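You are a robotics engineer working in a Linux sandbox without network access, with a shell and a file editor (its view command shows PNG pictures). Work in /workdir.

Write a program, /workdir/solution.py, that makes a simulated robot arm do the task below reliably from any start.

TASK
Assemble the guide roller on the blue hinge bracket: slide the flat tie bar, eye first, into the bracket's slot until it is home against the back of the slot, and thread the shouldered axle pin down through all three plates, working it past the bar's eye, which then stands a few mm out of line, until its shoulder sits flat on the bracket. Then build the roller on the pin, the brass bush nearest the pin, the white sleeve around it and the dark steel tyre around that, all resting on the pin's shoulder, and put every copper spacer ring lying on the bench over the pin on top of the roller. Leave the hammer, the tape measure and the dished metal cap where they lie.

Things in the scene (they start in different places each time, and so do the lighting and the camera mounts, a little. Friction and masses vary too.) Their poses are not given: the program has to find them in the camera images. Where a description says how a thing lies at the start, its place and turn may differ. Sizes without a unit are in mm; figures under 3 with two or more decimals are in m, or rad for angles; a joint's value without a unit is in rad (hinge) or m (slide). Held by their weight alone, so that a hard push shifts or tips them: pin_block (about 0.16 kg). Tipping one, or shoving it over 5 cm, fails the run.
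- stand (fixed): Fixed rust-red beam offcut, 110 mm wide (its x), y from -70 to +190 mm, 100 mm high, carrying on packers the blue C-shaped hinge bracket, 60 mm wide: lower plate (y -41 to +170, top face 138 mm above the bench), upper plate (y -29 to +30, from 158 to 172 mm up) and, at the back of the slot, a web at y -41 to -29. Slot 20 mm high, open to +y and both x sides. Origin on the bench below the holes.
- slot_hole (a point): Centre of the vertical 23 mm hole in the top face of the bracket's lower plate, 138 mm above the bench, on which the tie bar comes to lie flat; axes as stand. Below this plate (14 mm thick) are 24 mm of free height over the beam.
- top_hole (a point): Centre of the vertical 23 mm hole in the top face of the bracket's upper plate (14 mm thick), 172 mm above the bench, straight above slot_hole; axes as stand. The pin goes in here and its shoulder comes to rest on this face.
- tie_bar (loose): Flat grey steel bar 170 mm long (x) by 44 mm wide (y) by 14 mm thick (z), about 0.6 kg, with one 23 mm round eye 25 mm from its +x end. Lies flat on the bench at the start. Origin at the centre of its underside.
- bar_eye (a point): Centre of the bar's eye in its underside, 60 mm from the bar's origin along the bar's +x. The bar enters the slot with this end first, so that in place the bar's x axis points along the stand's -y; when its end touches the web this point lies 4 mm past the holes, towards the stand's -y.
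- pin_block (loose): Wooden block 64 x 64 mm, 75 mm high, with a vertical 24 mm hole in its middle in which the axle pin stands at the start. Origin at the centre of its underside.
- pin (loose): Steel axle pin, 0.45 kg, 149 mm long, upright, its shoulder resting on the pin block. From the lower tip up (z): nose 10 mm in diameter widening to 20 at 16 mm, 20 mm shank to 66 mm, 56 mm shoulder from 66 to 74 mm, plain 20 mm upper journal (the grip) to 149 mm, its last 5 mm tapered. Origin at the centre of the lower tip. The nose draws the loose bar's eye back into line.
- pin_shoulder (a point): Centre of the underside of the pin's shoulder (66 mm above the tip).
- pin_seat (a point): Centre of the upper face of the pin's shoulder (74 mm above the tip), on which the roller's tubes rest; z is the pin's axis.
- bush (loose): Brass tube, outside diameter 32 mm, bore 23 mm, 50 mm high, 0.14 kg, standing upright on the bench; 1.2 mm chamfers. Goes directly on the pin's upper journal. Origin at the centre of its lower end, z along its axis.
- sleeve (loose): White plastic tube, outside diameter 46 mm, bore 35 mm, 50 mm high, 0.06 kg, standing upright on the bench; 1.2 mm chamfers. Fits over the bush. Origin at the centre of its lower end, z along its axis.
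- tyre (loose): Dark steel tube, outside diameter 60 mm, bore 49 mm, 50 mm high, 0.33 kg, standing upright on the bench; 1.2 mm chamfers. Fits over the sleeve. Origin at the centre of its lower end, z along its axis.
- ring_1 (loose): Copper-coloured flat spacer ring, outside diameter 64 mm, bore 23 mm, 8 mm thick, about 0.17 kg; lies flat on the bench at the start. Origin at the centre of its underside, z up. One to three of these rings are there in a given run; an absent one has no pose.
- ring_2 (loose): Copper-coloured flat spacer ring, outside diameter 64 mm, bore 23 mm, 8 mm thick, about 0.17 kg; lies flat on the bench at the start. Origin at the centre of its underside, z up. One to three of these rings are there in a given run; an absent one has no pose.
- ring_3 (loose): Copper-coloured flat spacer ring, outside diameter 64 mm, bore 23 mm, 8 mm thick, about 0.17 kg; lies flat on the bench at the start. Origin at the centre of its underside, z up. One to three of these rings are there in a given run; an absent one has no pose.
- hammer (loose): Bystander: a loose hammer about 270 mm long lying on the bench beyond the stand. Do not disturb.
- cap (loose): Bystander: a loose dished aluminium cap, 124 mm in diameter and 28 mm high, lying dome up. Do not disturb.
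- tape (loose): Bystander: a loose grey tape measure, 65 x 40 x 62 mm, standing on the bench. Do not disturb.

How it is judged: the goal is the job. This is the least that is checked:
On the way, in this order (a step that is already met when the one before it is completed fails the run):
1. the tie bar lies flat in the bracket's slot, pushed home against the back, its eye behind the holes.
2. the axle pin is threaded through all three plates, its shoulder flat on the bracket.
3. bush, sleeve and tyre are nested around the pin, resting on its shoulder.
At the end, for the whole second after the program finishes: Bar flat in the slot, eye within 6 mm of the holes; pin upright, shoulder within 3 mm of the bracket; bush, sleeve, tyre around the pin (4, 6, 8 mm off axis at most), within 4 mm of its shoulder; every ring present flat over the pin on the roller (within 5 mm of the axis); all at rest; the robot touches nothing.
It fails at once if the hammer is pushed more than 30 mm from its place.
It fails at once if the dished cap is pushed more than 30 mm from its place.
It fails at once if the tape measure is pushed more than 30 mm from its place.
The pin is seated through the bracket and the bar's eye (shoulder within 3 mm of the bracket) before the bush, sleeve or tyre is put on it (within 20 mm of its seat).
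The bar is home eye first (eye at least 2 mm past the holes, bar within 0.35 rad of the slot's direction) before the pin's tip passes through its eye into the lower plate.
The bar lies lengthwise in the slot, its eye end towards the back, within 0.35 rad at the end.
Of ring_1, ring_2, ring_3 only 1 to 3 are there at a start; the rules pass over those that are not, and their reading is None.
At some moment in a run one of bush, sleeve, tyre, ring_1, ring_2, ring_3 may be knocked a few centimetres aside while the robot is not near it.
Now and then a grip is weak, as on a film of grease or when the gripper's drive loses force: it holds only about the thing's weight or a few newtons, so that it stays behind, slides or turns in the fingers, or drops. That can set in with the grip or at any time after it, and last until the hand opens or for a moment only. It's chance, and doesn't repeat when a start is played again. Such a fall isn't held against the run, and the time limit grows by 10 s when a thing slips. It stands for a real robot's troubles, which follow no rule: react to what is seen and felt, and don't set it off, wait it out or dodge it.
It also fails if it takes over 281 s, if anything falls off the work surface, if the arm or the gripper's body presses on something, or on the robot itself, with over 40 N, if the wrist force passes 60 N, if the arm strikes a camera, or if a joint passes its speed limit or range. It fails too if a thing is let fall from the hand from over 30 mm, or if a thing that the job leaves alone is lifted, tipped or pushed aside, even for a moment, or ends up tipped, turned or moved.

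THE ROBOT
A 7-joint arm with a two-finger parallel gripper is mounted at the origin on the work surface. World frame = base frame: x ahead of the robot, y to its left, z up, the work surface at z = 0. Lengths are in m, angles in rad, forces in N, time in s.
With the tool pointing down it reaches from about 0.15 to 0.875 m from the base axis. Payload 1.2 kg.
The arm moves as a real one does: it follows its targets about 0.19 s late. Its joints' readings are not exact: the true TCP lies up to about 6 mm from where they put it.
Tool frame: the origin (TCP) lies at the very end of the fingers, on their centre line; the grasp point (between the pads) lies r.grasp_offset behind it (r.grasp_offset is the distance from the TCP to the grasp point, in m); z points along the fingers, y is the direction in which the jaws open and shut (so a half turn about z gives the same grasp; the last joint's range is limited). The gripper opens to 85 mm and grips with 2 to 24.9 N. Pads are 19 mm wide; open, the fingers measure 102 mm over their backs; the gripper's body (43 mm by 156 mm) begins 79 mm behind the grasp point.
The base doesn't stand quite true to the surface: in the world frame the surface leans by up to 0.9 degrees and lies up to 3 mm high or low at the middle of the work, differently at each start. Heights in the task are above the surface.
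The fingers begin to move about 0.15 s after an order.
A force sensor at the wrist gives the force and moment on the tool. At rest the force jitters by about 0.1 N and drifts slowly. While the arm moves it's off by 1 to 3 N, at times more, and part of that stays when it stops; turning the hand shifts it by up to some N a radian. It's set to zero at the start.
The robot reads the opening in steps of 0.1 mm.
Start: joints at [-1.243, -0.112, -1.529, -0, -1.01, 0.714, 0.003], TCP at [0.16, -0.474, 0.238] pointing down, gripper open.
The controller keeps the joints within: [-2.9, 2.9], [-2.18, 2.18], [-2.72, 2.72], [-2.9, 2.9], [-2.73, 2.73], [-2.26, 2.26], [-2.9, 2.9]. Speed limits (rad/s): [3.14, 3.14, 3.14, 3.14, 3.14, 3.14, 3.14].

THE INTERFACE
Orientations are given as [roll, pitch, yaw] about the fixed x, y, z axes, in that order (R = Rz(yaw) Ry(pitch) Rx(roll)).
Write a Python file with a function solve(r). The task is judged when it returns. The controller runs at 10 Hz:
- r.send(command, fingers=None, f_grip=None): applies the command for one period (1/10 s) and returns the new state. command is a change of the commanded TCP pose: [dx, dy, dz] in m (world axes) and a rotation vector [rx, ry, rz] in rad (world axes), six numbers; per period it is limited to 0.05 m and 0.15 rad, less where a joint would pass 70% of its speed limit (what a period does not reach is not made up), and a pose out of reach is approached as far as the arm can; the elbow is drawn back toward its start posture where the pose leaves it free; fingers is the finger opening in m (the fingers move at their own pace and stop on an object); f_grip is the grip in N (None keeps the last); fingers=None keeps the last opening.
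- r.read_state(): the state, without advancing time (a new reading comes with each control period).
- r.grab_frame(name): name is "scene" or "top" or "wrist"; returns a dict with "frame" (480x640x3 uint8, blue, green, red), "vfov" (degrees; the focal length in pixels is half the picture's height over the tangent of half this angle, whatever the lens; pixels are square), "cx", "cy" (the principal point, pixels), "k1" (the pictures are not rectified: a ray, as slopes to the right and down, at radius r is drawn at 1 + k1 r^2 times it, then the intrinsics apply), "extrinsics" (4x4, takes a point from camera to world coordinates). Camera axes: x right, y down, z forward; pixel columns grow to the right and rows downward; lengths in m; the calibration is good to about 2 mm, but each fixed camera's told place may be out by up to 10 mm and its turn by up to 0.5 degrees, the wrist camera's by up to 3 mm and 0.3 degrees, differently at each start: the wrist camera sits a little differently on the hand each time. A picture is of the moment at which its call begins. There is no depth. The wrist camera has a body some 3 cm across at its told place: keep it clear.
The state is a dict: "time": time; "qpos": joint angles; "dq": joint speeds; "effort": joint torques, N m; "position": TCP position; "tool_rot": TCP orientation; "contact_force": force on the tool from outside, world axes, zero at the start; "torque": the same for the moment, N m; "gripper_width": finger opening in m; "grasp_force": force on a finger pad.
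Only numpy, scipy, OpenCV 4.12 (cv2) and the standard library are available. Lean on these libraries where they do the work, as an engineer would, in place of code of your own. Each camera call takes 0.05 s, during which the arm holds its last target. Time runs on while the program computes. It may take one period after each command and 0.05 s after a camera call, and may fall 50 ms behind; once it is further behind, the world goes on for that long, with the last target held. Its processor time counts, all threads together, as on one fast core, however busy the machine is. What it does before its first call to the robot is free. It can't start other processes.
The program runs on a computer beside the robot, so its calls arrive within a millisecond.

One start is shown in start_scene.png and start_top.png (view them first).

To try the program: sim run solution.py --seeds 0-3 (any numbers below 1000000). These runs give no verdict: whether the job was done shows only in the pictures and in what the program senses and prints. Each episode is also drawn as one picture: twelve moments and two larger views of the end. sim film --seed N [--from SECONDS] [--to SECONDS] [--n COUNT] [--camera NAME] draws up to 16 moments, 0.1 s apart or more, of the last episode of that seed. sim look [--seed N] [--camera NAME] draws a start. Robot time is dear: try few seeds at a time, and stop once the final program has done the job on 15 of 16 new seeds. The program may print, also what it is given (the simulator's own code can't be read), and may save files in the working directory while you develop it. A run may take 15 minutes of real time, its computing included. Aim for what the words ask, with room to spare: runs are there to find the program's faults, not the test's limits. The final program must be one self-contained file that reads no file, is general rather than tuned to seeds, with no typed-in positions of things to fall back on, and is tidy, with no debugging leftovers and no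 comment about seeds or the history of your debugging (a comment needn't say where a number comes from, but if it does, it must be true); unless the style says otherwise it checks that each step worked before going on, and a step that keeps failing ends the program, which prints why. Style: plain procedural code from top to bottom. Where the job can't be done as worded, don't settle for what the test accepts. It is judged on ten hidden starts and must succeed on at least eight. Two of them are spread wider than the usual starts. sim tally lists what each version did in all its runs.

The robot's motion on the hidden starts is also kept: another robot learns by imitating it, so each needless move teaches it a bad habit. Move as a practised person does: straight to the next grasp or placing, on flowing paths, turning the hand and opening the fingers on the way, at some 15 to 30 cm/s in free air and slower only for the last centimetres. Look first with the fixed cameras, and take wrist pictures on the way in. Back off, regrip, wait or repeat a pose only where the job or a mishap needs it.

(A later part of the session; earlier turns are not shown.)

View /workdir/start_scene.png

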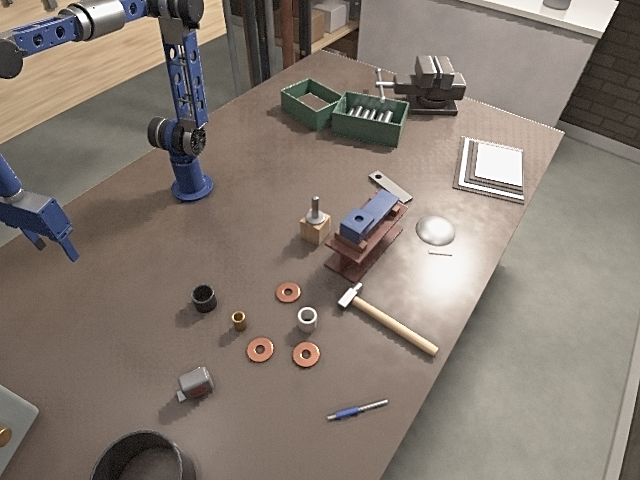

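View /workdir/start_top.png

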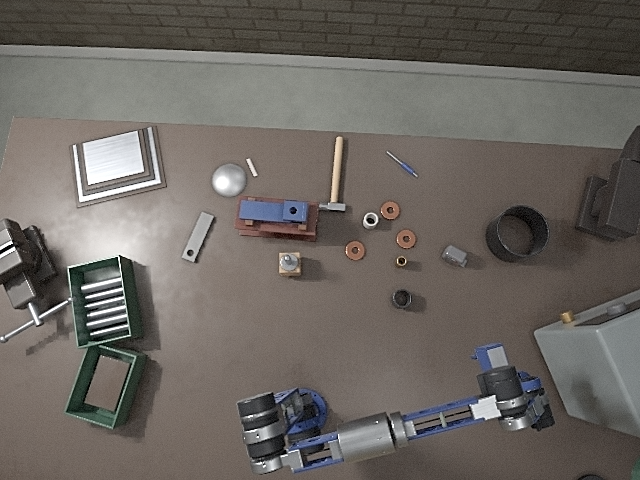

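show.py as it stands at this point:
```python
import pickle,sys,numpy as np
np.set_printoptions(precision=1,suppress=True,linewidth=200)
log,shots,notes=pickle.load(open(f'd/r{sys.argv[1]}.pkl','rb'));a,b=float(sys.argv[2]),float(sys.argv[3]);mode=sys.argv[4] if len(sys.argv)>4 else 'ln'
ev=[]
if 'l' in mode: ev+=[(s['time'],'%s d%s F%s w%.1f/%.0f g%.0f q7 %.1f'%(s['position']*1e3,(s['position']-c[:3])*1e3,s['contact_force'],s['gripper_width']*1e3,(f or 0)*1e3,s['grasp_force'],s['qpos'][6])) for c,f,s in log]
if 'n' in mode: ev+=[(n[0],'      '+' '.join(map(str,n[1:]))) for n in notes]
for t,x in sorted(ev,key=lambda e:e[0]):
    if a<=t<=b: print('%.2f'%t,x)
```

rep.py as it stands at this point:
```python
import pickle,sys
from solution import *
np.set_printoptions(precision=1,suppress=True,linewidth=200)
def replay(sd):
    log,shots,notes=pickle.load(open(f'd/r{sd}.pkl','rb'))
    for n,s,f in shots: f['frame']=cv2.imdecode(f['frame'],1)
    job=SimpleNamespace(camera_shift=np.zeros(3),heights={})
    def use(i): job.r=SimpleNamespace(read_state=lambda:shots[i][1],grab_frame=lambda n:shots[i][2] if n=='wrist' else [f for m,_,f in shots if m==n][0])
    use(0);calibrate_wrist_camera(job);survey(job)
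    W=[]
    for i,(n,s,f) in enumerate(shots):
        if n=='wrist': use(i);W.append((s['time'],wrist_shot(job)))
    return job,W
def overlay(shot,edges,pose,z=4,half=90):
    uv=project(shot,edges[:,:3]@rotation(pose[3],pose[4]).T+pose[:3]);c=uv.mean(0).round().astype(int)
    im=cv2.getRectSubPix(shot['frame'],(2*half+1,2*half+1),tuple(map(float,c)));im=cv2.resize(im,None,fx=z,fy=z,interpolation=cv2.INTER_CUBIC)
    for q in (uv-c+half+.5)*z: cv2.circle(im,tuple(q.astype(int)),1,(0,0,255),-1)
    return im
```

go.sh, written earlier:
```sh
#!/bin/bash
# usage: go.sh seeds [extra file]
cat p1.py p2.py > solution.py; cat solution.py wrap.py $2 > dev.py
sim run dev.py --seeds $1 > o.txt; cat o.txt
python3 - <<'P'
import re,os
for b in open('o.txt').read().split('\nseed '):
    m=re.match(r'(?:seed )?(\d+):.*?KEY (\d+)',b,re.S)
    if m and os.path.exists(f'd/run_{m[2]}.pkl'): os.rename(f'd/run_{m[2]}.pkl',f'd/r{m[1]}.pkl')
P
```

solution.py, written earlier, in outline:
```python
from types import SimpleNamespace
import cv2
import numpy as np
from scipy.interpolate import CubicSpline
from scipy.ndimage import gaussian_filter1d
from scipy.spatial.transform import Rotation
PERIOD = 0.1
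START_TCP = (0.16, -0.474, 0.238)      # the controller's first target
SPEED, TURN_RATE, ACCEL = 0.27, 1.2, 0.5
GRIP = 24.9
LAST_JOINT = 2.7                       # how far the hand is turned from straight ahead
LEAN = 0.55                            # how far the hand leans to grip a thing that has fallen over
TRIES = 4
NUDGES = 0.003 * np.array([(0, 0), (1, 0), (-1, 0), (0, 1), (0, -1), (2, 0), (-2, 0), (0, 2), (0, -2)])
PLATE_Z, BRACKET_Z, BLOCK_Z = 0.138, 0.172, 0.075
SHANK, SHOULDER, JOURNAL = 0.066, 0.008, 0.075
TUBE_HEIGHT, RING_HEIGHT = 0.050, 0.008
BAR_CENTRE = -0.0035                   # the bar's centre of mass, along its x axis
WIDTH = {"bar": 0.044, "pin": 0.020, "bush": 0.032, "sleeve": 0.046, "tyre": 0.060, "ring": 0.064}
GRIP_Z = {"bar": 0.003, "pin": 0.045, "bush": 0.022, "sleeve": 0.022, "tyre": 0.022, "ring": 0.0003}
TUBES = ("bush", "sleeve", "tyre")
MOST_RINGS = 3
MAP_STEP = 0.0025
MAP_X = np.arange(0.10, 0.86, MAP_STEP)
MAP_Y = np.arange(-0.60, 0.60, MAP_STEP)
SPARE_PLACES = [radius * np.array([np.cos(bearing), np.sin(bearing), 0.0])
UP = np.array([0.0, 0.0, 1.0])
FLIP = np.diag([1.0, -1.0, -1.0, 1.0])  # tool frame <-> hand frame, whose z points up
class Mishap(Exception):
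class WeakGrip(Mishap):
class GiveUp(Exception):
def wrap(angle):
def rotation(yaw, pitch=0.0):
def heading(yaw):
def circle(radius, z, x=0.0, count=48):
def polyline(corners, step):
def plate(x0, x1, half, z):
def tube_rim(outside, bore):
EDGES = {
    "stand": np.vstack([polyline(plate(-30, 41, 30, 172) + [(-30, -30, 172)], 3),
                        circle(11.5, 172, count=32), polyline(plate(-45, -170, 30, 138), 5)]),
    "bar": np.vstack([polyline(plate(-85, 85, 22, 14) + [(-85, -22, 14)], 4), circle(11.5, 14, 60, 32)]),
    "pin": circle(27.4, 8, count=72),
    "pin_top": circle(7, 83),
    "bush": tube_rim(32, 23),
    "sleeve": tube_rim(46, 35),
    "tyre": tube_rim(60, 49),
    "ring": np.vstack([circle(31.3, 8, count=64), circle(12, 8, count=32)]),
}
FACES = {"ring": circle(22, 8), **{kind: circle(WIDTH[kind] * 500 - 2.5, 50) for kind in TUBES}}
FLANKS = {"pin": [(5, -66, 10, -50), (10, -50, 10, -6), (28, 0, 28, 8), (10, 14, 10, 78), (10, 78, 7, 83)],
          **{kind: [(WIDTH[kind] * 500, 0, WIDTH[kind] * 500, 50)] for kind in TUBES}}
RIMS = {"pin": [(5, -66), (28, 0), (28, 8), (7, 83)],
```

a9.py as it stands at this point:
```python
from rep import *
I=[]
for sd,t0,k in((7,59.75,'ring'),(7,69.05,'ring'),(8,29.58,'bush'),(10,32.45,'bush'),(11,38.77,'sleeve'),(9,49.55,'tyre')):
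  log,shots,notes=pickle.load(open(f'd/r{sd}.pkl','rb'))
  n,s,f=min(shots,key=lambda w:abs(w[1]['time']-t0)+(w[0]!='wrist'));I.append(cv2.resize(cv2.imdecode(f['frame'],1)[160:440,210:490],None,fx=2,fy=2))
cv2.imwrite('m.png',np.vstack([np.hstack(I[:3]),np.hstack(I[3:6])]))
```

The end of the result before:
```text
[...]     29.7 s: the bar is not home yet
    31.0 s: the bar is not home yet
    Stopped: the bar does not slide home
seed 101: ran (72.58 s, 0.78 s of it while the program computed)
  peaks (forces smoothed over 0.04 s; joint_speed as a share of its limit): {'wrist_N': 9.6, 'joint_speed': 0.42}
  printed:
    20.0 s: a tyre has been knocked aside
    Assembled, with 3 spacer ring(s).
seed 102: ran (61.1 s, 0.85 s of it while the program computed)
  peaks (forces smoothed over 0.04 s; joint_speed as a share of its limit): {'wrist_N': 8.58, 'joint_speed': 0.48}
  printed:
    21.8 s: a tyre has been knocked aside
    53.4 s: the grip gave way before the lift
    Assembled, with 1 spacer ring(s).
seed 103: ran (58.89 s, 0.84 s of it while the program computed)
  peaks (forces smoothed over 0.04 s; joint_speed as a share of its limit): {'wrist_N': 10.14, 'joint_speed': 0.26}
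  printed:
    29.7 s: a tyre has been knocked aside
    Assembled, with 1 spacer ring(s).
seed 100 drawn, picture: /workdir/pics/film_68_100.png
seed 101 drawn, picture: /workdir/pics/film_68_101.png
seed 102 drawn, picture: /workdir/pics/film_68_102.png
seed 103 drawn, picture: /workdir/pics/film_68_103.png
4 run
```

```bash
cd /workdir && sim film --seed 100 --from 8 --to 18 --n 16 --camera wrist
```

View /workdir/pics/film_68_100.png

```text
picture: /workdir/pics/part_2_100.png
```

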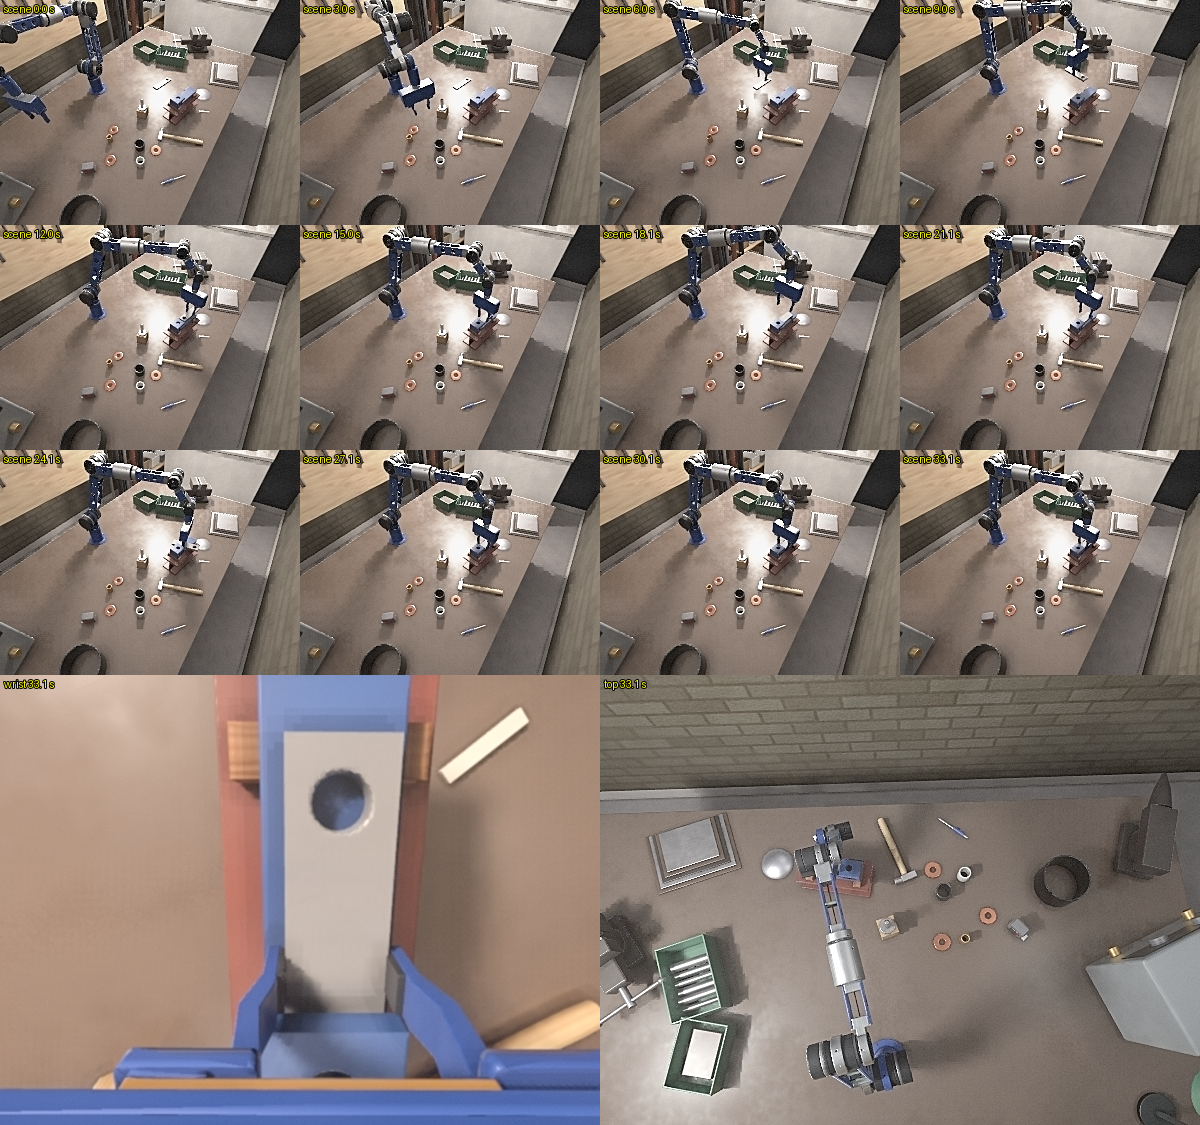

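View /workdir/pics/part_2_100.png

```bash
cd /workdir && cat > x_bar.py <<'E'
_ds=do_step
def do_step(job,step,thing,seat):
    _ds(job,step,thing,seat); raise GiveUp('bar only')
E
./go.sh 100 x_bar.py; python3 show.py 100 0 17 n | grep -E "bar|hand|stand"; python3 show.py 100 10.5 17 l | cut -c1-110
```

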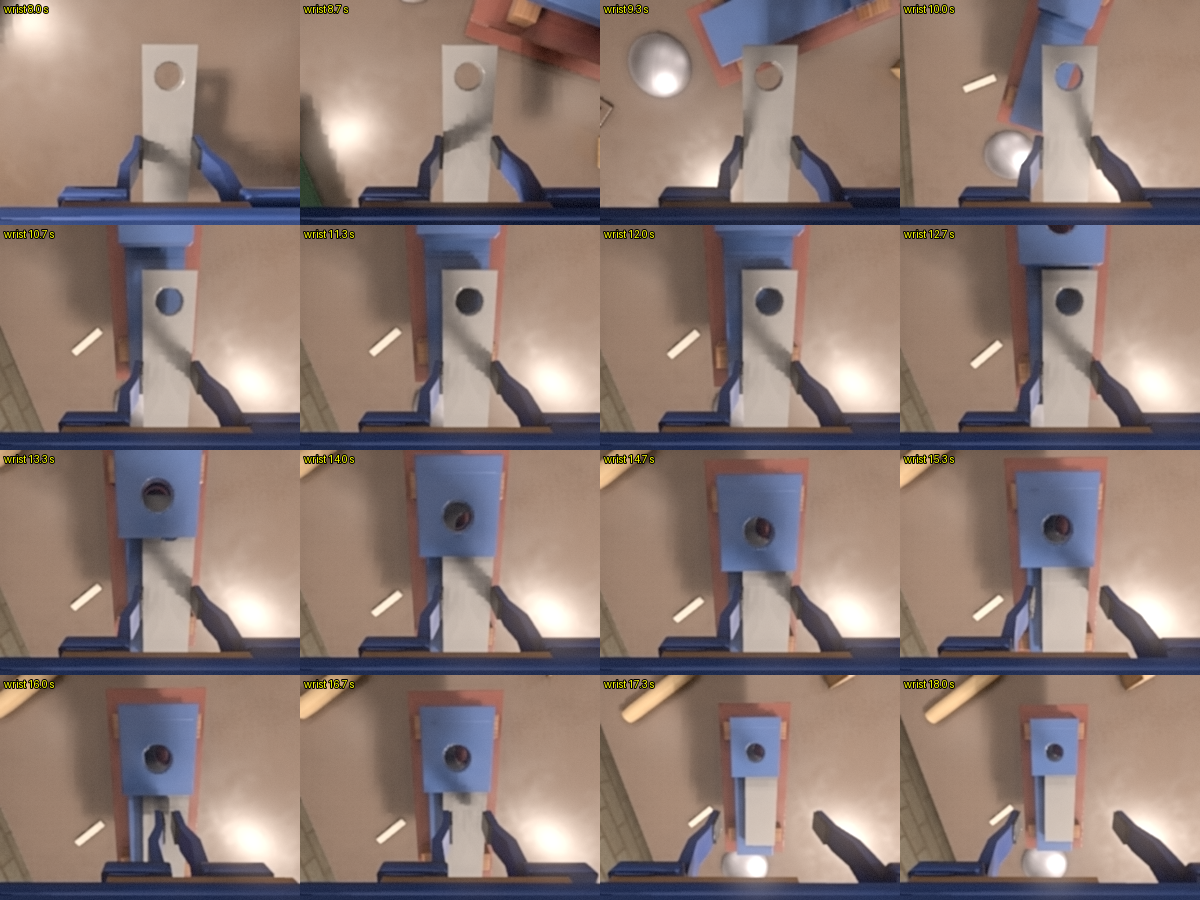

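```text
seed 100: ran (30.51 s, 2.61 s of it while the program computed)
  peaks (forces smoothed over 0.04 s; joint_speed as a share of its limit): {'wrist_N': 9.97, 'joint_speed': 0.4}
  printed:
    15.0 s: the bar is not home yet
    16.3 s: the fingers did not close on the bar
    22.9 s: the bar cannot be pinned down in the pictures
    Stopped: bar only
    bar -8.5! | bar> -8.2! | bar> -3.0
    KEY 2540180 T 29.1333
    WEAK [(16.2, 0.0, 0.4), (16.3, 0.0, 0.4)] 2
seed 100 drawn, picture: /workdir/pics/film_69_100.png
1 run
3.99       stand [ 642.5  109.8    1.1 4576.1    0. ]
4.44       bar [ 397.8  332.2    0.4 1364.4    0. ]
4.44       stand [ 640.4  117.3    9.7 4548.2    0. ]
4.59       bar [ 397.2  332.2    0.1 1370.8    0. ]
4.59       stand [ 638.2  121.3   12.5 4535.9    0. ]
4.74       bar [ 396.8  333.     0.2 1371.3    0. ]
4.89       bar [ 397.8  332.8    0.3 1368.2    0. ]
5.04       bar [ 397.4  333.5   -0.8 1365.2    0. ]
5.19       bar [ 396.3  334.5    0.  1375.3    0. ]
5.34       bar [ 399.2  330.8   13.6 1364.7    0. ]
5.49       bar [ 397.3  334.8   -0.5 1383.8    0. ]
5.64       bar [ 398.   333.7   -0.9 1368.5    0. ]
5.79       bar [ 398.8  333.9   -1.3 1366.6    0. ]
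5.94       bar [ 398.7  333.3   -0.9 1363.8    0. ]
6.09       bar [ 398.6  333.3    0.1 1362.5    0. ]
7.04       hand [   -3.2    -0.1    -3.8 -3141.6     0. ] 0.95
7.39       hand [   -3.2    -0.1    -3.5 -3141.6     5.8] 0.94
7.84       hand [   -3.2    -0.1    -3.9 -3141.6    -0.3] 0.86
8.29       hand [   -3.1    -0.1    -4.2 -3141.6    -0.7] 0.83
8.74       hand [   -2.8    -0.1    -4.1 -3141.6     4.6] 0.76
9.19       hand [   -2.9    -0.1    -4.1 -3141.6     6.1] 0.76
9.64       hand [   -2.6    -0.1    -4.2 -3141.6     6.2] 0.86
10.09       hand [   -3.4    -0.1    -4.9 -3141.6   -19.3] 0.86
14.74       hand [   -6.5    -0.1    -1.  -3141.6   -88.1] 0.34
14.74       hand [    6.2    -0.1    -9.8 -3141.6  -300.3] 0.16
14.74       hand [   -4.5    -0.1    -0.3 -3141.6   -83.7] 0.31
14.74       hand [   -4.6    -0.1    -3.8 -3141.6    14.8] 0.27
14.74       hand [   -1.1    -0.1   -11.4 -3141.6   430.8] 0.17
10.59 [663.5 247.9 180.2] d[ 1.4 -1.7 16.5] F[ 0.1  0.5 -6. ] w43.6/0 g25 q7 2.1
10.69 [661.3 248.5 171.1] d[-0.8 -1.1 10. ] F[-0.1 -0.1 -6.9] w43.6/0 g25 q7 2.1
10.79 [660.1 249.6 165.1] d[-2.  -0.   6.4] F[-0.9 -0.1 -6.4] w43.6/0 g25 q7 2.1
10.89 [661.3 251.8 161.9] d[-0.8  2.2  4.9] F[-0.4  0.4 -6. ] w43.6/0 g25 q7 2.1
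10.99 [661.7 252.1 159.7] d[-0.4  2.5  4. ] F[-0.1  0.1 -6. ] w43.6/0 g25 q7 2.1
11.09 [661.  251.1 157.8] d[-1.   1.5  3.5] F[-0.2  0.2 -5.9] w43.6/0 g25 q7 2.1
11.19 [660.4 250.5 156. ] d[-1.7  0.9  3.2] F[-0.3  0.2 -6.4] w43.6/0 g25 q7 2.1
11.29 [661.4 250.8 154.7] d[-0.7  1.2  3.2] F[-0.1  0.3 -6.4] w43.6/0 g25 q7 2.1
11.39 [661.2 250.9 153.3] d[-0.9  1.2  3.2] F[ 0.2  0.  -6.3] w43.6/0 g25 q7 2.1
11.49 [660.9 250.8 151.7] d[-1.2  1.1  3. ] F[ 0.   0.2 -6.1] w43.6/0 g25 q7 2.1
11.59 [661.5 250.3 150.3] d[-0.6  0.7  3. ] F[ 0.1  0.2 -6.2] w43.6/0 g25 q7 2.1
11.69 [661.5 250.  148.9] d[-0.6  0.3  3. ] F[-0.4  0.3 -6.5] w43.6/0 g25 q7 2.1
11.79 [661.6 249.8 147.5] d[-0.5  0.2  3. ] F[-0.4  0.2 -6.2] w43.6/0 g25 q7 2.1
11.89 [661.7 249.7 146.1] d[-0.4  0.1  3. ] F[-0.3  0.  -6.4] w43.6/0 g25 q7 2.1
11.99 [661.7 249.7 144.6] d[-0.4  0.1  3. ] F[-0.4  0.2 -6.2] w43.6/0 g25 q7 2.1
12.09 [661.6 249.7 143.3] d[-0.4  0.1 -2.3] F[-0.3 -0.1 -6.6] w43.6/0 g25 q7 2.1
12.19 [661.6 249.7 143.3] d[ 0.3  4.5 -2.3] F[-0.4 -0.1 -5.9] w43.6/0 g25 q7 2.1
12.29 [662.3 248.5 143.1] d[ 2.   8.9 -2.5] F[-0.4  0.6 -5.6] w43.6/0 g25 q7 2.1
12.39 [661.8 244.3 142.9] d[ 2.2  8.2 -2.8] F[ 0.2  0.3 -6.1] w43.6/0 g25 q7 2.1
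12.49 [658.8 238.7 143.6] d[-0.2  5.9 -2. ] F[-1.   0.3 -6.6] w43.6/0 g25 q7 2.1
12.59 [659.2 234.7 144.6] d[ 0.7  5.4 -1.1] F[-0.1  0.5 -6.2] w43.6/0 g25 q7 2.1
12.69 [660.1 231.4 145.6] d[ 2.3  5.5 -0. ] F[ 0.1  0.5 -6.2] w43.6/0 g25 q7 2.1
12.79 [659.  227.7 146. ] d[1.9 5.8 0.4] F[-0.2  0.3 -6.5] w43.6/0 g25 q7 2.1
12.89 [656.5 223.9 146.1] d[0.3 7.5 0.5] F[-0.6  0.2 -6.6] w43.6/0 g25 q7 2.1
12.99 [655.8 221.  146. ] d[ 1.  12.2  0.4] F[-0.  -0.1 -6.2] w43.6/0 g25 q7 2.1
13.09 [655.8 215.9 146.2] d[ 2.4 15.1  0.6] F[-0.4  0.1 -5.9] w43.6/0 g25 q7 2.1
13.19 [654.5 208.  146.3] d[ 2.4 14.5  0.7] F[-0.3  0.3 -6.4] w43.6/0 g25 q7 2.1
13.29 [651.6 199.4 146.3] d[ 0.4 10.8  0.6] F[-0.6 -0.2 -6.5] w43.6/0 g25 q7 2.0
13.39 [651.2 192.1 146.1] d[0.5 6.5 0.5] F[-0.7  0.3 -6.3] w43.6/0 g25 q7 2.0
13.49 [651.9 185.4 146.3] d[1.6 1.9 0.7] F[ 0.4  0.3 -6.2] w43.6/0 g25 q7 2.0
13.59 [651.1 180.8 146.1] d[ 1.  -1.4  0.4] F[-0.  -0.7 -6.8] w43.6/0 g25 q7 2.0
13.69 [650.2 182.  146.1] d[0.4 1.3 0.5] F[ 0.1 -0.1 -6. ] w43.6/0 g25 q7 2.0
13.79 [649.4 183.2 146.3] d[-0.1  3.8  0.6] F[ 0.6  0.2 -6.1] w43.6/0 g25 q7 2.0
13.89 [648.2 184.1 146.2] d[-1.1  6.1  0.5] F[ 0.1  0.3 -6.2] w43.6/0 g25 q7 2.0
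13.99 [648.3 182.5 146.2] d[-0.8  5.8  0.6] F[-0.1  0.  -6.2] w43.6/0 g25 q7 2.0
14.09 [648.3 179.8 146.2] d[-0.5  4.5  0.6] F[ 0.   0.2 -6.2] w43.6/0 g25 q7 2.0
14.19 [648.3 177.4 146.1] d[-0.3  3.6  0.5] F[-0.3  0.  -6.2] w43.6/0 g25 q7 2.0
14.29 [648.3 175.4 146.2] d[-0.   2.9  0.5] F[-0.4 -0.1 -6.3] w43.6/0 g25 q7 2.0
14.39 [648.1 173.7 146.2] d[0.  2.6 0.5] F[-0.3  0.2 -6.2] w43.6/0 g25 q7 2.0
14.49 [647.9 172.2 146.1] d[0.1 2.5 0.5] F[-0.5 -0.1 -6.3] w43.6/0 g25 q7 2.0
14.59 [647.6 170.8 146.1] d[0.1 2.4 0.5] F[-0.4 -0.1 -6.3] w43.6/0 g25 q7 2.0
14.69 [647.4 169.5 146.1] d[-0.8 -2.2  0.5] F[-0.4  0.2 -6.2] w43.6/0 g25 q7 2.0
14.84 [647.7 168.7 146.1] d[-0.5 -3.   0.5] F[-0.4  0.6 -6.3] w43.6/60 g25 q7 2.0
14.94 [648.5 169.4 147.3] d[ 0.3 -2.3  1.6] F[-0.2  0.1  0.7] w46.6/60 g0 q7 2.0
15.04 [650.3 170.7 148. ] d[ 2.1 -1.   2.3] F[-0.1  0.4  0.1] w56.9/60 g0 q7 2.0
15.14 [648.  171.1 148. ] d[0.  0.3 1.1] F[-0.2 -0.1 -0.3] w59.6/60 g0 q7 2.0
15.24 [648.4 172.2 148.3] d[ 1.   3.6 -1.6] F[-0.  -0.1 -0.3] w60.0/60 g0 q7 2.0
15.34 [646.7 172.4 148.6] d[-0.2  5.6 -3.7] F[-0.2  0.4  0. ] w60.0/60 g0 q7 2.0
15.44 [646.1 170.3 150.1] d[-0.8  4.1 -3. ] F[ 0.   0.2 -0. ] w60.0/60 g0 q7 2.0
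15.54 [646.2 168.5 152.1] d[-0.6  2.4 -1. ] F[ 0.1 -0.   0.4] w60.0/0 g0 q7 2.0
15.64 [646.3 167.1 153. ] d[-0.5  1.  -0.1] F[0.1 0.1 0.6] w57.2/0 g0 q7 2.0
15.74 [646.4 166.1 153.3] d[-0.4 -0.  -0.1] F[-0.2  0.2  0.4] w45.9/0 g0 q7 2.0
15.84 [646.5 165.5 153.4] d[-0.3 -0.6 -0.1] F[-0.1  0.3  0.4] w33.1/0 g0 q7 2.0
15.94 [646.6 165.3 153.7] d[-0.2 -0.9 -0. ] F[0.2 0.4 0.3] w20.2/0 g0 q7 2.0
16.04 [646.6 165.4 154.1] d[-0.2 -0.8  0. ] F[-0.1  0.4  0.1] w7.2/0 g0 q7 2.0
16.14 [646.6 165.5 154.3] d[-0.2 -0.6 -0. ] F[-0.1  0.1  0.2] w0.9/0 g0 q7 2.0
16.24 [646.6 165.6 154.6] d[-0.3 -0.5 -0. ] F[-0.1  0.4  0.2] w0.4/0 g0 q7 2.0
16.34 [646.5 165.8 154.9] d[-0.3 -0.3  0. ] F[-0.1  0.3  0.3] w0.4/0 g0 q7 2.0
16.44 [646.5 166.  155.2] d[-0.4 -0.1 -1.3] F[0.1 0.1 0.3] w0.4/85 g0 q7 2.0
16.54 [646.3 166.2 156. ] d[-0.5  0.1 -4. ] F[0.2 0.1 0.2] w3.3/85 g0 q7 2.0
16.64 [646.2 166.5 158.2] d[-0.7  0.3 -8.7] F[ 0.5  0.4 -0.1] w14.5/85 g0 q7 2.0
16.74 [646.1 166.5 162.9] d[ -0.7   0.4 -15.7] F[-0.1  0.1 -0.3] w27.4/85 g0 q7 2.0
16.84 [646.1 166.5 171.3] d[ -0.8   0.4 -23.5] F[-0.4 -0.1 -0.7] w40.3/85 g0 q7 2.0
16.94 [646.3 166.6 184.1] d[ -0.5   0.5 -25.8] F[-0.2  0.6  0.3] w53.3/85 g0 q7 2.0
```

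```bash
cd /workdir && cat > t_st.py <<'E'
from rep import *
sd=int(sys.argv[1]);job,W=replay(sd);print(job.stand.pose*1e3,job.camera_shift*1e3)
log,shots,notes=pickle.load(open(f'd/r{sd}.pkl','rb'));N={round(n[0],1):n[2]/1e3 for n in notes if n[1]=='stand'}
ims=[]
for t,sh in W:
    if 2<t<5.3 or 8.5<t<10.5:
        im=sh['frame'].copy();p=[v for k,v in N.items() if 0<=k-t+.05<.14]
        for q in project(sh,placed(EDGES['stand'],p[0] if p else job.stand.pose)): cv2.circle(im,tuple(q.round().astype(int).tolist()),1,(0,0,255) if p else (0,255,0),-1)
        ims.append(cv2.resize(cv2.putText(im,'%.2f'%t,(5,25),0,.9,(0,255,255),2),(480,360),interpolation=cv2.INTER_AREA))
while len(ims)%4: ims.append(ims[0]*0)
cv2.imwrite('m.png',np.vstack([np.hstack(ims[i:i+4]) for i in range(0,len(ims),4)]))
E
python3 t_st.py 100; for s in 100 7 8 10 11 14 22 12 9 6; do echo $s; python3 show.py $s 0 30 n | grep stand; done
```

View /workdir/m.png

```text
[ 637.5   85.     0.  4607.7    0. ] [-2.4  0.6 -0.8]
100
3.99       stand [ 642.5  109.8    1.1 4576.1    0. ]
4.44       stand [ 640.4  117.3    9.7 4548.2    0. ]
4.59       stand [ 638.2  121.3   12.5 4535.9    0. ]
18.93       stand [ 644.8  110.2    6.4 4547.6    0. ]
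19.07       stand [ 645.6  108.9   -4.2 4548.1    0. ]
19.23       stand [ 645.6  108.9   -4.  4548.1    0. ]
19.38       stand [ 645.5  108.8   -4.4 4547.7    0. ]
19.52       stand [ 645.6  108.8   -5.4 4547.8    0. ]
19.68       stand [ 645.4  108.8   -5.5 4548.4    0. ]
19.73       stand [ 645.3  108.9   -5.8 4547.8    0. ]
19.88       stand [ 645.4  109.1   -4.9 4546.5    0. ]
20.02       stand [ 645.6  109.1   -4.1 4547.5    0. ]
20.18       stand [ 645.6  109.2   -3.5 4547.     0. ]
20.32       stand [ 645.7  109.7   -3.1 4547.8    0. ]
20.48       stand [ 646.1  109.5   -3.3 4547.7    0. ]
20.62       stand [ 645.9  109.8   -2.7 4549.     0. ]
20.68       stand [ 646.1  109.1   -3.5 4548.2    0. ]
20.82       stand [ 645.9  108.6   -4.2 4547.9    0. ]
20.98       stand [ 645.9  108.5   -4.  4548.3    0. ]
21.12       stand [ 646.   108.1   -3.4 4547.5    0. ]
21.27       stand [ 645.1  106.8   -3.4 4547.9    0. ]
21.43       stand [ 645.3  107.2   -4.4 4547.5    0. ]
21.57       stand [ 645.2  109.    -5.7 4548.3    0. ]
21.73       stand [ 645.3  109.    -5.6 4548.6    0. ]
21.77       stand [ 645.4  109.1   -5.7 4547.9    0. ]
21.93       stand [ 645.5  108.9   -4.9 4547.6    0. ]
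22.07       stand [ 645.8  109.1   -4.1 4546.7    0. ]
22.23       stand [ 645.3  109.    -3.4 4547.3    0. ]
22.38       stand [ 645.9  109.5   -2.7 4547.4    0. ]
22.52       stand [ 645.8  109.5   -3.5 4547.     0. ]
22.68       stand [ 646.   109.5   -3.5 4548.4    0. ]
22.82       stand [ 646.   109.1   -4.  4547.9    0. ]
22.98       stand [ 646.3  109.    -5.1 4547.6    0. ]
25.18       stand [ 646.   108.7   -4.  4548.4    0. ]
25.33       stand [ 646.   108.7   -4.  4548.2    0. ]
25.48       stand [ 646.   108.6   -3.6 4548.1    0. ]
25.63       stand [ 645.9  108.1   -3.4 4547.9    0. ]
25.78       stand [ 645.2  106.9   -3.3 4547.6    0. ]
25.93       stand [ 645.8  107.6   -4.4 4547.4    0. ]
26.08       stand [ 645.5  109.    -5.9 4548.1    0. ]
26.23       stand [ 645.4  109.    -5.5 4548.1    0. ]
7
4.03       stand [ 621.3  130.2    1.3 4621.5    0. ]
4.48       stand [ 621.6  132.9    6.7 4614.     0. ]
8
4.06       stand [ 639.4   88.3   -4.2 4848.3    0. ]
10
3.54       stand [ 635.6  -50.8   -1.  4877.1    0. ]
11
3.55       stand [ 569.4   28.    -0.8 4545.     0. ]
4.00       stand [ 572.2   31.1   -3.6 4547.6    0. ]
4.25       stand [ 572.8   29.5   -1.2 4544.7    0. ]
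14
4.17       stand [ 645.6   97.8   -1.  4759.6    0. ]
4.32       stand [ 645.8   97.8   -0.9 4760.7    0. ]
4.47       stand [ 646.3   97.8   -0.9 4762.2    0. ]
4.62       stand [ 646.7   97.9   -0.8 4765.     0. ]
4.77       stand [ 646.9   98.    -0.7 4764.9    0. ]
4.92       stand [ 646.7   98.3   -0.2 4764.6    0. ]
22
4.02       stand [ 578.3  118.7   -4.4 4610.8    0. ]
4.17       stand [ 578.7  118.5   -3.9 4610.7    0. ]
4.32       stand [ 578.9  118.5   -3.5 4609.7    0. ]
4.47       stand [ 579.1  118.9   -2.9 4610.7    0. ]
4.62       stand [ 579.6  119.1   -2.9 4613.2    0. ]
12
4.51       stand [ 656.3  149.7   -0.8 4600.2    0. ]
4.86       stand [ 657.2  149.6   -1.1 4601.3    0. ]
9
3.57       stand [ 552.3  112.7   -5.1 4785.6    0. ]
4.02       stand [ 553.3  110.8   -3.3 4783.6    0. ]
6
3.54       stand [ 557.7  -42.1    0.7 4682.5    0. ]
3.99       stand [ 559.9  -42.9    0.6 4687.3    0. ]
```

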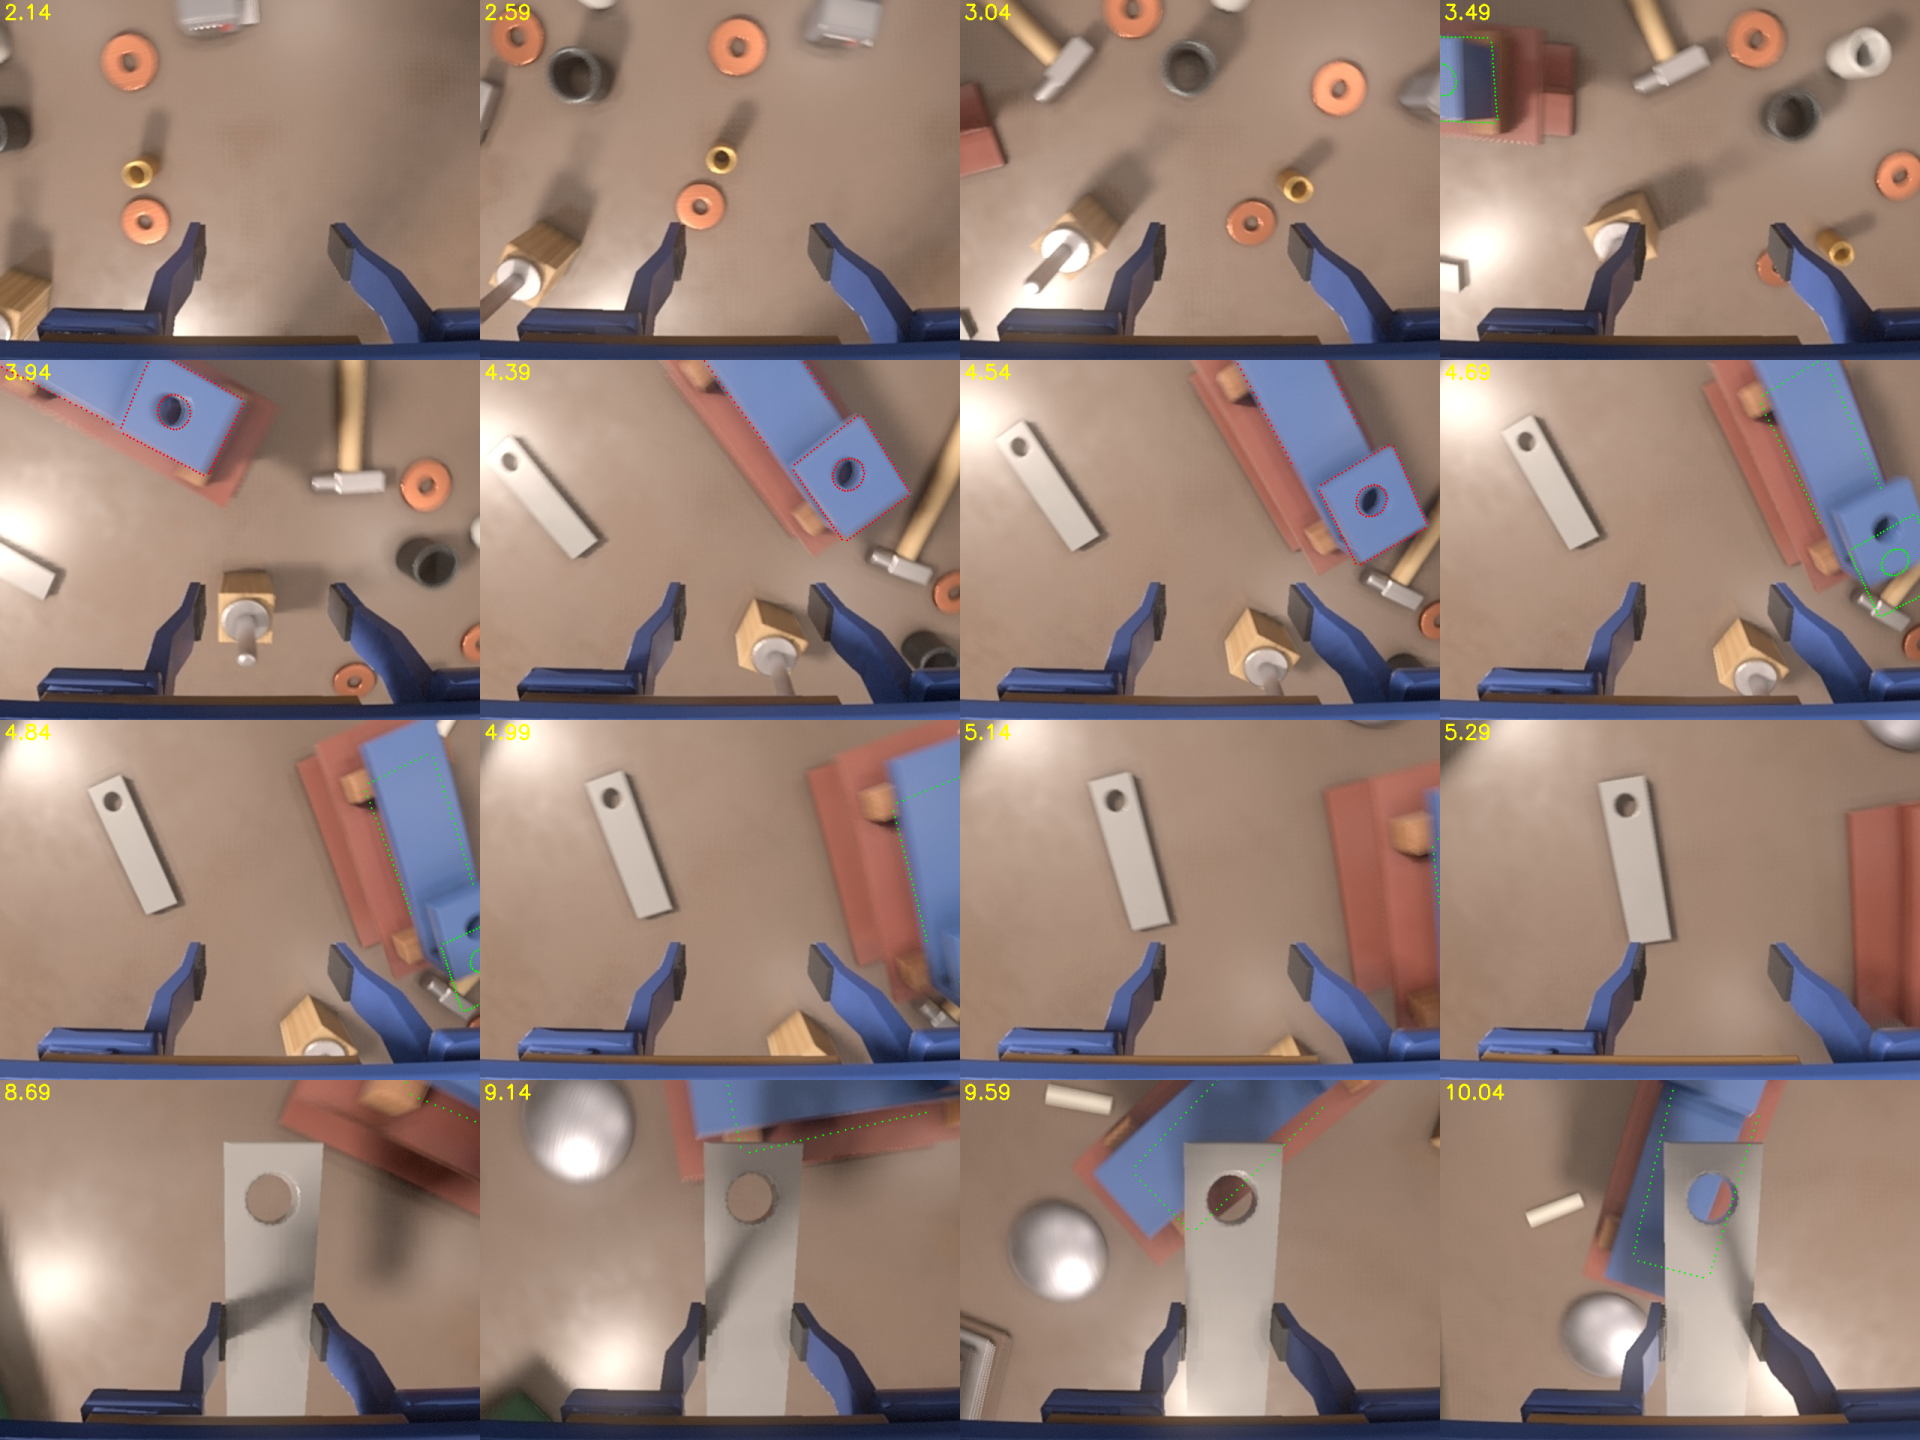

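```bash
cd /workdir && cat > t_st2.py <<'E'
from rep import *
import solution as S
def model(shot,pose,mode):
    eye=(shot['extrinsics'][:3,3]-pose[:3])@rotation(pose[3])*1e3
    segs=[((-30,-30),(41,-30),172,158,3),((41,-30),(41,30),172,124,3),((41,30),(-30,30),172,158,3),((-30,30),(-30,-30),172,158,3),
          ((-45,30),(-170,30),138,124,5),((-170,30),(-170,-30),138,124,5),((-170,-30),(-45,-30),138,124,5)]
    E=[circle(11.5,172,count=32)]
    for p,q,top,bot,st in segs:
        n=np.array([q[1]-p[1],p[0]-q[0]]);vis=(eye[:2]-p)@n>0
        zs=[top] if not vis or mode==0 else [[],[bot],[top,bot],[]][mode]
        E+=[polyline([(*p,z),(*q,z)],st) for z in zs]
    return np.vstack(E)
allr={m:[] for m in range(4)}
for sd in (100,103,6,7,8,9,10,11,12,22,5,4,2,1):
    job,W=replay(sd);log,shots,notes=pickle.load(open(f'd/r{sd}.pkl','rb'))
    g=[n[2]/1e3 for n in notes if n[1]=='stand'][0];g=np.r_[g,0][:5]
    F=[]
    for t,sh in W:
        if t>26 or sh['width']<.05: continue
        if in_picture(project(sh,placed(EDGES['stand'],g))).mean()<.6: continue
        c=search_edges(sh,EDGES['stand'],g,.015)
        if not c: continue
        o=[]
        for m in range(4):
            p,a=fit_edges(sh,model(sh,c[0][1],m),c[0][1],(0,1,2,3),(7,4,3,2));o.append((p,a))
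        F.append((t,o,(sh['extrinsics'][:3,3]-g[:3])@rotation(g[3])))
    late=[o[2][0] for t,o,e in F if t>10 and o[2][1]>.55 and e[2]<.40 and abs(e[1])<.06]
    if not late: print(sd,'no truth');continue
    T=np.median(late,0);print(sd,len(late),T*1e3)
    for t,o,e in F:
        if t<7:
            print('  %.2f'%t,(e*1e3).round(),*['%s %.2f'%(np.r_[(p[:3]-T[:3])@rotation(T[3]),p[3]-T[3]]*1e3,a) for p,a in o],sep=' | ')
            for m,(p,a) in enumerate(o):
                if a>.5: allr[m].append(np.r_[(p[:3]-T[:3])@rotation(T[3]),p[3]-T[3]]*1e3)
for m,v in allr.items(): print(m,len(v),np.mean(v,0),np.std(v,0),np.abs(v).max(0))
E
python3 t_st2.py
```

```text
100 35 [ 645.7  109.    -4.1 4547.9    0. ]
  3.94 | [ 57. -10. 403.] | [-0.2 -3.3  5.4 28. ] 0.63 | [-4.1 -3.4  5.2 28.8] 0.77 | [-0.9 -3.3  3.9 30. ] 0.52 | [-2.1 -3.2  4.9 30.3] 0.67
  4.39 | [-73. -70. 405.] | [-7.3 -6.6 13.7 -1.4] 0.60 | [-3.1 -2.7  4.7  5.2] 0.61 | [-6.7 -5.2 10.2  7.3] 0.39 | [-1.2 -1.   0.7  1.9] 0.69
  4.54 | [-104.  -96.  405.] | [-10.7  -9.2  16.1 -11.4] 0.57 | [-3.7 -2.5  4.3  6. ] 0.64 | [-4.1 -2.5  4.4  9.2] 0.55 | [ 0.   1.1 -2.4  6.1] 0.82
  4.69 | [-131. -118.  405.] | [-11.6  -6.1  14.3  28.9] 0.41 | [-4.  -1.5  3.7 11.6] 0.65 | [-5.3 -1.7  4.2 12.3] 0.62 | [ 1.   2.9 -4.2  9.3] 0.72
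  4.84 | [-159. -142.  397.] | [-4.1 -1.1  2.7 11.1] 0.78 | [-4.  -1.1  2.3  6.2] 0.69 | [-3.9 -1.1  2.5  8.4] 0.72 | [-4.  -0.9  2.5  9.5] 0.81
103 3 [ 598.9  -43.3   -5.3 4762.3    0. ]
  3.49 | [-30. -57. 405.] | [-1.  -0.8  1.   0.8] 0.96 | [-0.9 -0.7  0.7 -9.6] 0.84 | [-1.  -0.9  1.  -2.7] 0.80 | [-0.9 -0.8  0.8  2.7] 0.92
  3.94 | [-160.  -33.  404.] | [-0.4  0.1  2.  -2.4] 0.90 | [-0.3  0.1  1.9 -2. ] 0.98 | [-0.3  0.1  1.9 -2. ] 0.92 | [-0.5 -0.   2.1 -2.6] 0.97
6 no truth
7 2 [ 623.8  128.7    2.8 4623.8    0. ]
  3.98 | [ 67.  -7. 401.] | [-1.3 -2.6 -1.5 -2.4] 0.86 | [-1.8 -2.6 -2.5 -2.8] 0.75 | [-1.3 -2.6 -1.5 -2.1] 0.78 | [-1.9 -2.6 -2.7 -2.9] 0.86
  4.43 | [-67. -48. 401.] | [-4.  -2.5  4.  -9. ] 0.75 | [-1.1 -0.8 -1.7 -5.8] 0.91 | [-1.2 -0.8 -1.5 -2.8] 0.78 | [-0.2  0.  -3.9 -1.4] 0.93
8 4 [ 639.7   86.4   -3.9 4847.1    0. ]
  3.56 | [204. -94. 404.] | [-2.3 -1.2  0.4  2.3] 0.92 | [-3.8 -0.5 -1.1  6.5] 0.89 | [-3.1 -0.8 -0.5  1.2] 0.90 | [-0.5 -2.2  2.2  7. ] 0.90
  4.01 | [ 85. -58. 407.] | [-1.9  0.1 -0.4  2.1] 0.89 | [-4.1  1.2 -4.9 -2.2] 0.66 | [-1.9  0.1 -0.4  1.2] 0.82 | [-4.   0.4 -4.5 -6.2] 0.94
  4.46 | [-36. -63. 408.] | [-2.2  1.1 -0.4  3.1] 0.85 | [-1.9  0.5  0.4 -0. ] 0.80 | [-2.1  0.8 -0.1  1. ] 0.80 | [-1.5  0.6  1.1  4.7] 0.88
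9 3 [ 553.5  108.9   -3.1 4780.9    0. ]
  3.52 | [170. -60. 406.] | [-4.  -0.9 -2.2  4.9] 0.74 | [-7.8  1.9 -9.6  8.4] 0.69 | [-4.2 -0.7 -2.5 -0.7] 0.72 | [-2.1 -2.   0.4 12.9] 0.61
  3.97 | [ 46. -28. 408.] | [-2.1 -0.  -0.5  3.1] 0.79 | [-2.5  0.  -0.9  3.4] 0.87 | [-2.2 -0.  -0.7  3.1] 0.81 | [-3.1  0.2 -1.9  3.7] 0.87
  4.42 | [-73. -18. 406.] | [-3.4  1.3 -4.6 -3.2] 0.80 | [-1.6  1.4 -0.3  0.9] 0.95 | [-1.6  1.4 -0.3  1. ] 0.82 | [-1.4  1.4  0.1  1.2] 0.92
10 4 [ 636.1  -52.2   -2.1 4882.4    0. ]
  3.49 | [  47. -104.  405.] | [-1.5 -0.2  0.9 -4.6] 0.97 | [-1.6 -0.3  1.1 -4.9] 0.87 | [-1.5 -0.3  1.  -4.1] 0.89 | [-1.6 -0.1  0.8 -5.9] 0.95
  3.94 | [-55. -49. 404.] | [-1.9  1.4 -0.5 -4.2] 0.83 | [-0.6  1.3  1.7 -3.1] 0.81 | [-0.5  1.2  2.  -2.2] 0.86 | [-0.5  0.8  2.7 -1.6] 0.91
11 3 [ 570.1   26.9   -3.9 4540.8    0. ]
  3.50 | [ 35. -42. 404.] | [-1.  -0.9  2.9  3.5] 0.76 | [-1.  -0.1  1.   4.1] 0.72 | [-1.  -0.6  1.8  3.9] 0.75 | [-1.  -0.9  3.   1.7] 0.63
  3.95 | [-102.  -46.  405.] | [-2.   1.1  1.1  5.3] 0.74 | [-0.1  2.4 -2.9  7.2] 0.70 | [-3.5  1.7 -0.8  6.9] 0.61 | [-2.8  0.6  2.6  5.9] 0.77
  4.20 | [-158.  -49.  399.] | [-2.9  2.1  2.5  2.9] 0.71 | [-2.9  3.9 -0.9  8.2] 0.72 | [-2.9  2.2  2.4  2.7] 0.58 | [-2.9  2.2  2.6  5.3] 0.73
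  4.35 | [-198.  -53.  386.] | [-7.3  1.9  1.5  8.9] 0.67 | [-5.7  3.7 -2.3 13.5] 0.69 | [-6.1  2.2  0.2  7.8] 0.50 | [-4.1  1.2  3.6  9.7] 0.90
12 3 [ 656.2  148.5   -1.7 4599.3    0. ]
  4.46 | [ 62. -70. 403.] | [-1.3 -0.   0.6  0.6] 0.98 | [ -5.9   4.2 -10.1   2.6] 0.82 | [-1.2 -0.1  0.8  0.7] 0.89 | [-1.2 -0.1  0.8  1. ] 0.97
  4.81 | [-13. -89. 399.] | [-1.2  0.9  0.5  1.8] 0.99 | [ -2.2   7.8 -12.8   8.6] 0.80 | [-1.2  0.8  0.6  1.5] 0.94 | [-1.2  1.1  0.3  4.9] 0.99
22 1 [ 579.6  116.9   -4.2 4611.6    0. ]
  3.97 | [ 11. -29. 408.] | [-1.6 -1.5 -0.4 -0.7] 0.95 | [-1.6 -1.5 -0.4 -0.7] 0.95 | [-1.6 -1.5 -0.4 -0.7] 0.95 | [-1.6 -1.5 -0.4 -0.7] 0.95
  4.12 | [-31. -32. 408.] | [-1.5 -1.1  0.3 -1.3] 0.93 | [-1.5 -1.  -0.1 -1.3] 0.96 | [-1.5 -1.1  0.2 -1.6] 0.95 | [-1.4 -0.9 -0.1  0.2] 0.97
  4.27 | [-69. -38. 408.] | [-1.5 -0.8  0.5 -1.9] 0.71 | [-1.4 -0.7  0.1 -3.5] 0.79 | [-1.5 -0.9  0.6 -3.5] 0.76 | [-1.4 -0.6 -0.1 -1.9] 0.78
  4.42 | [-109.  -47.  406.] | [-2.  -0.8  1.4 -1.5] 0.85 | [-1.5  0.   0.2 -0.2] 0.88 | [-1.7 -0.3  0.5 -0.8] 0.81 | [-1.6 -0.1  0.4  0.9] 0.90
  4.57 | [-141.  -55.  401.] | [-2.9 -0.9  2.5 -1.3] 0.76 | [-1.7  0.5  0.3  0.2] 0.84 | [-1.7  0.4  0.3  0.7] 0.73 | [-1.8  0.6  0.4  2.7] 0.86
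  4.72 | [-167.  -59.  388.] | [-2.  -0.7  0.8 -5. ] 0.72 | [-1.6  0.8  0.3  1.2] 0.93 | [-1.6  0.8  0.2  0.6] 0.79 | [-1.8  0.7  0.4  1.3] 1.00
5 no truth
4 2 [ 652.3   93.5   -1.7 4566.9    0. ]
  3.98 | [139. -28. 407.] | [-2.  -2.1 -0.3 -1.3] 0.88 | [-2.3 -2.1 -0.6 -1.4] 0.91 | [-2.2 -2.  -0.5 -2.2] 0.93 | [-4.9 -1.3 -4.4 -2.3] 0.90
  4.12 | [102. -35. 407.] | [-1.9 -1.  -0.3  2.8] 0.90 | [-2.3 -0.9 -1.   5.2] 0.87 | [-2.  -0.8 -0.6  0.3] 0.84 | [-2.6 -1.2 -1.3  4.7] 0.92
  4.28 | [ 70. -45. 407.] | [-1.8 -0.6 -0.   0.8] 0.93 | [-2.4 -0.3 -1.3 -0.4] 0.86 | [-1.9 -0.5 -0.2 -0.6] 0.86 | [-2.2 -0.6 -0.7  2.6] 0.99
  4.42 | [ 33. -58. 409.] | [-1.8 -0.   0.1  0. ] 0.88 | [-1.8 -0.2  0.1 -3. ] 0.76 | [-1.8  0.2  0.1  0.4] 0.71 | [-1.7 -0.5  0.4 -2. ] 0.91
  4.58 | [  1. -73. 410.] | [-1.9  0.8  0.3  4.4] 0.91 | [-1.9  0.5  0.5  2.3] 0.81 | [-1.9  0.7  0.4  3.9] 0.88 | [-1.9  0.8  0.3  5.6] 0.91
  4.72 | [-22. -87. 409.] | [-2.   1.   0.7  3.9] 0.94 | [-1.9  0.7  0.9  1.9] 0.89 | [-1.9  0.9  0.8  2.9] 0.90 | [-1.9  0.8  1.   4.3] 0.93
2 3 [ 643.4  118.9   -0.7 4565.3    0. ]
  4.03 | [123.  21. 404.] | [-3.1 -2.  -6.1  0.8] 0.65 | [-5.1 -2.  -6.6  0.8] 0.66 | [-3.5 -2.  -5.8  0.5] 0.72 | [-5.7 -2.1 -7.4  0.9] 0.74
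  4.48 | [ -2. -18. 407.] | [-1.5 -0.6  0.7  0.9] 0.82 | [-1.5 -0.6  0.7  0.9] 0.82 | [-1.5 -0.6  0.7  0.9] 0.82 | [-1.5 -0.6  0.7  0.9] 0.82
1 2 [ 640.1   17.8   -3.  4919.2    0. ]
  3.61 | [ 86. -99. 405.] | [-2.2 -1.  -0.8 -5.1] 0.95 | [ -1.1  -2.1   1.6 -32.3] 0.78 | [-2.  -1.3 -0.  -5.3] 0.83 | [-1.2 -2.3  1.6 -9. ] 0.97
  4.06 | [-32. -44. 406.] | [-1.5  0.3  0.2 -2.1] 0.99 | [-1.3  1.  -1.4 -1.9] 0.84 | [-1.4  0.5 -0.1 -3. ] 0.88 | [-1.5  0.2  0.2 -3.4] 0.97
0 38 [-2.5 -0.8  1.2  0.9] [2.  2.1 3.8 6.2] [10.7  9.2 16.1 28. ]
1 39 [-2.5  0.1 -0.8  1.5] [1.6 2.1 3.7 8.5] [ 7.8  7.8 12.8 32.3]
2 38 [-2.1 -0.3  0.4  1.8] [1.3 1.3 1.8 6. ] [ 6.1  3.3  5.8 30. ]
3 39 [-1.9 -0.3  0.1  2.6] [1.3 1.3 2.5 6.4] [ 5.7  3.2  7.4 30.3]
```

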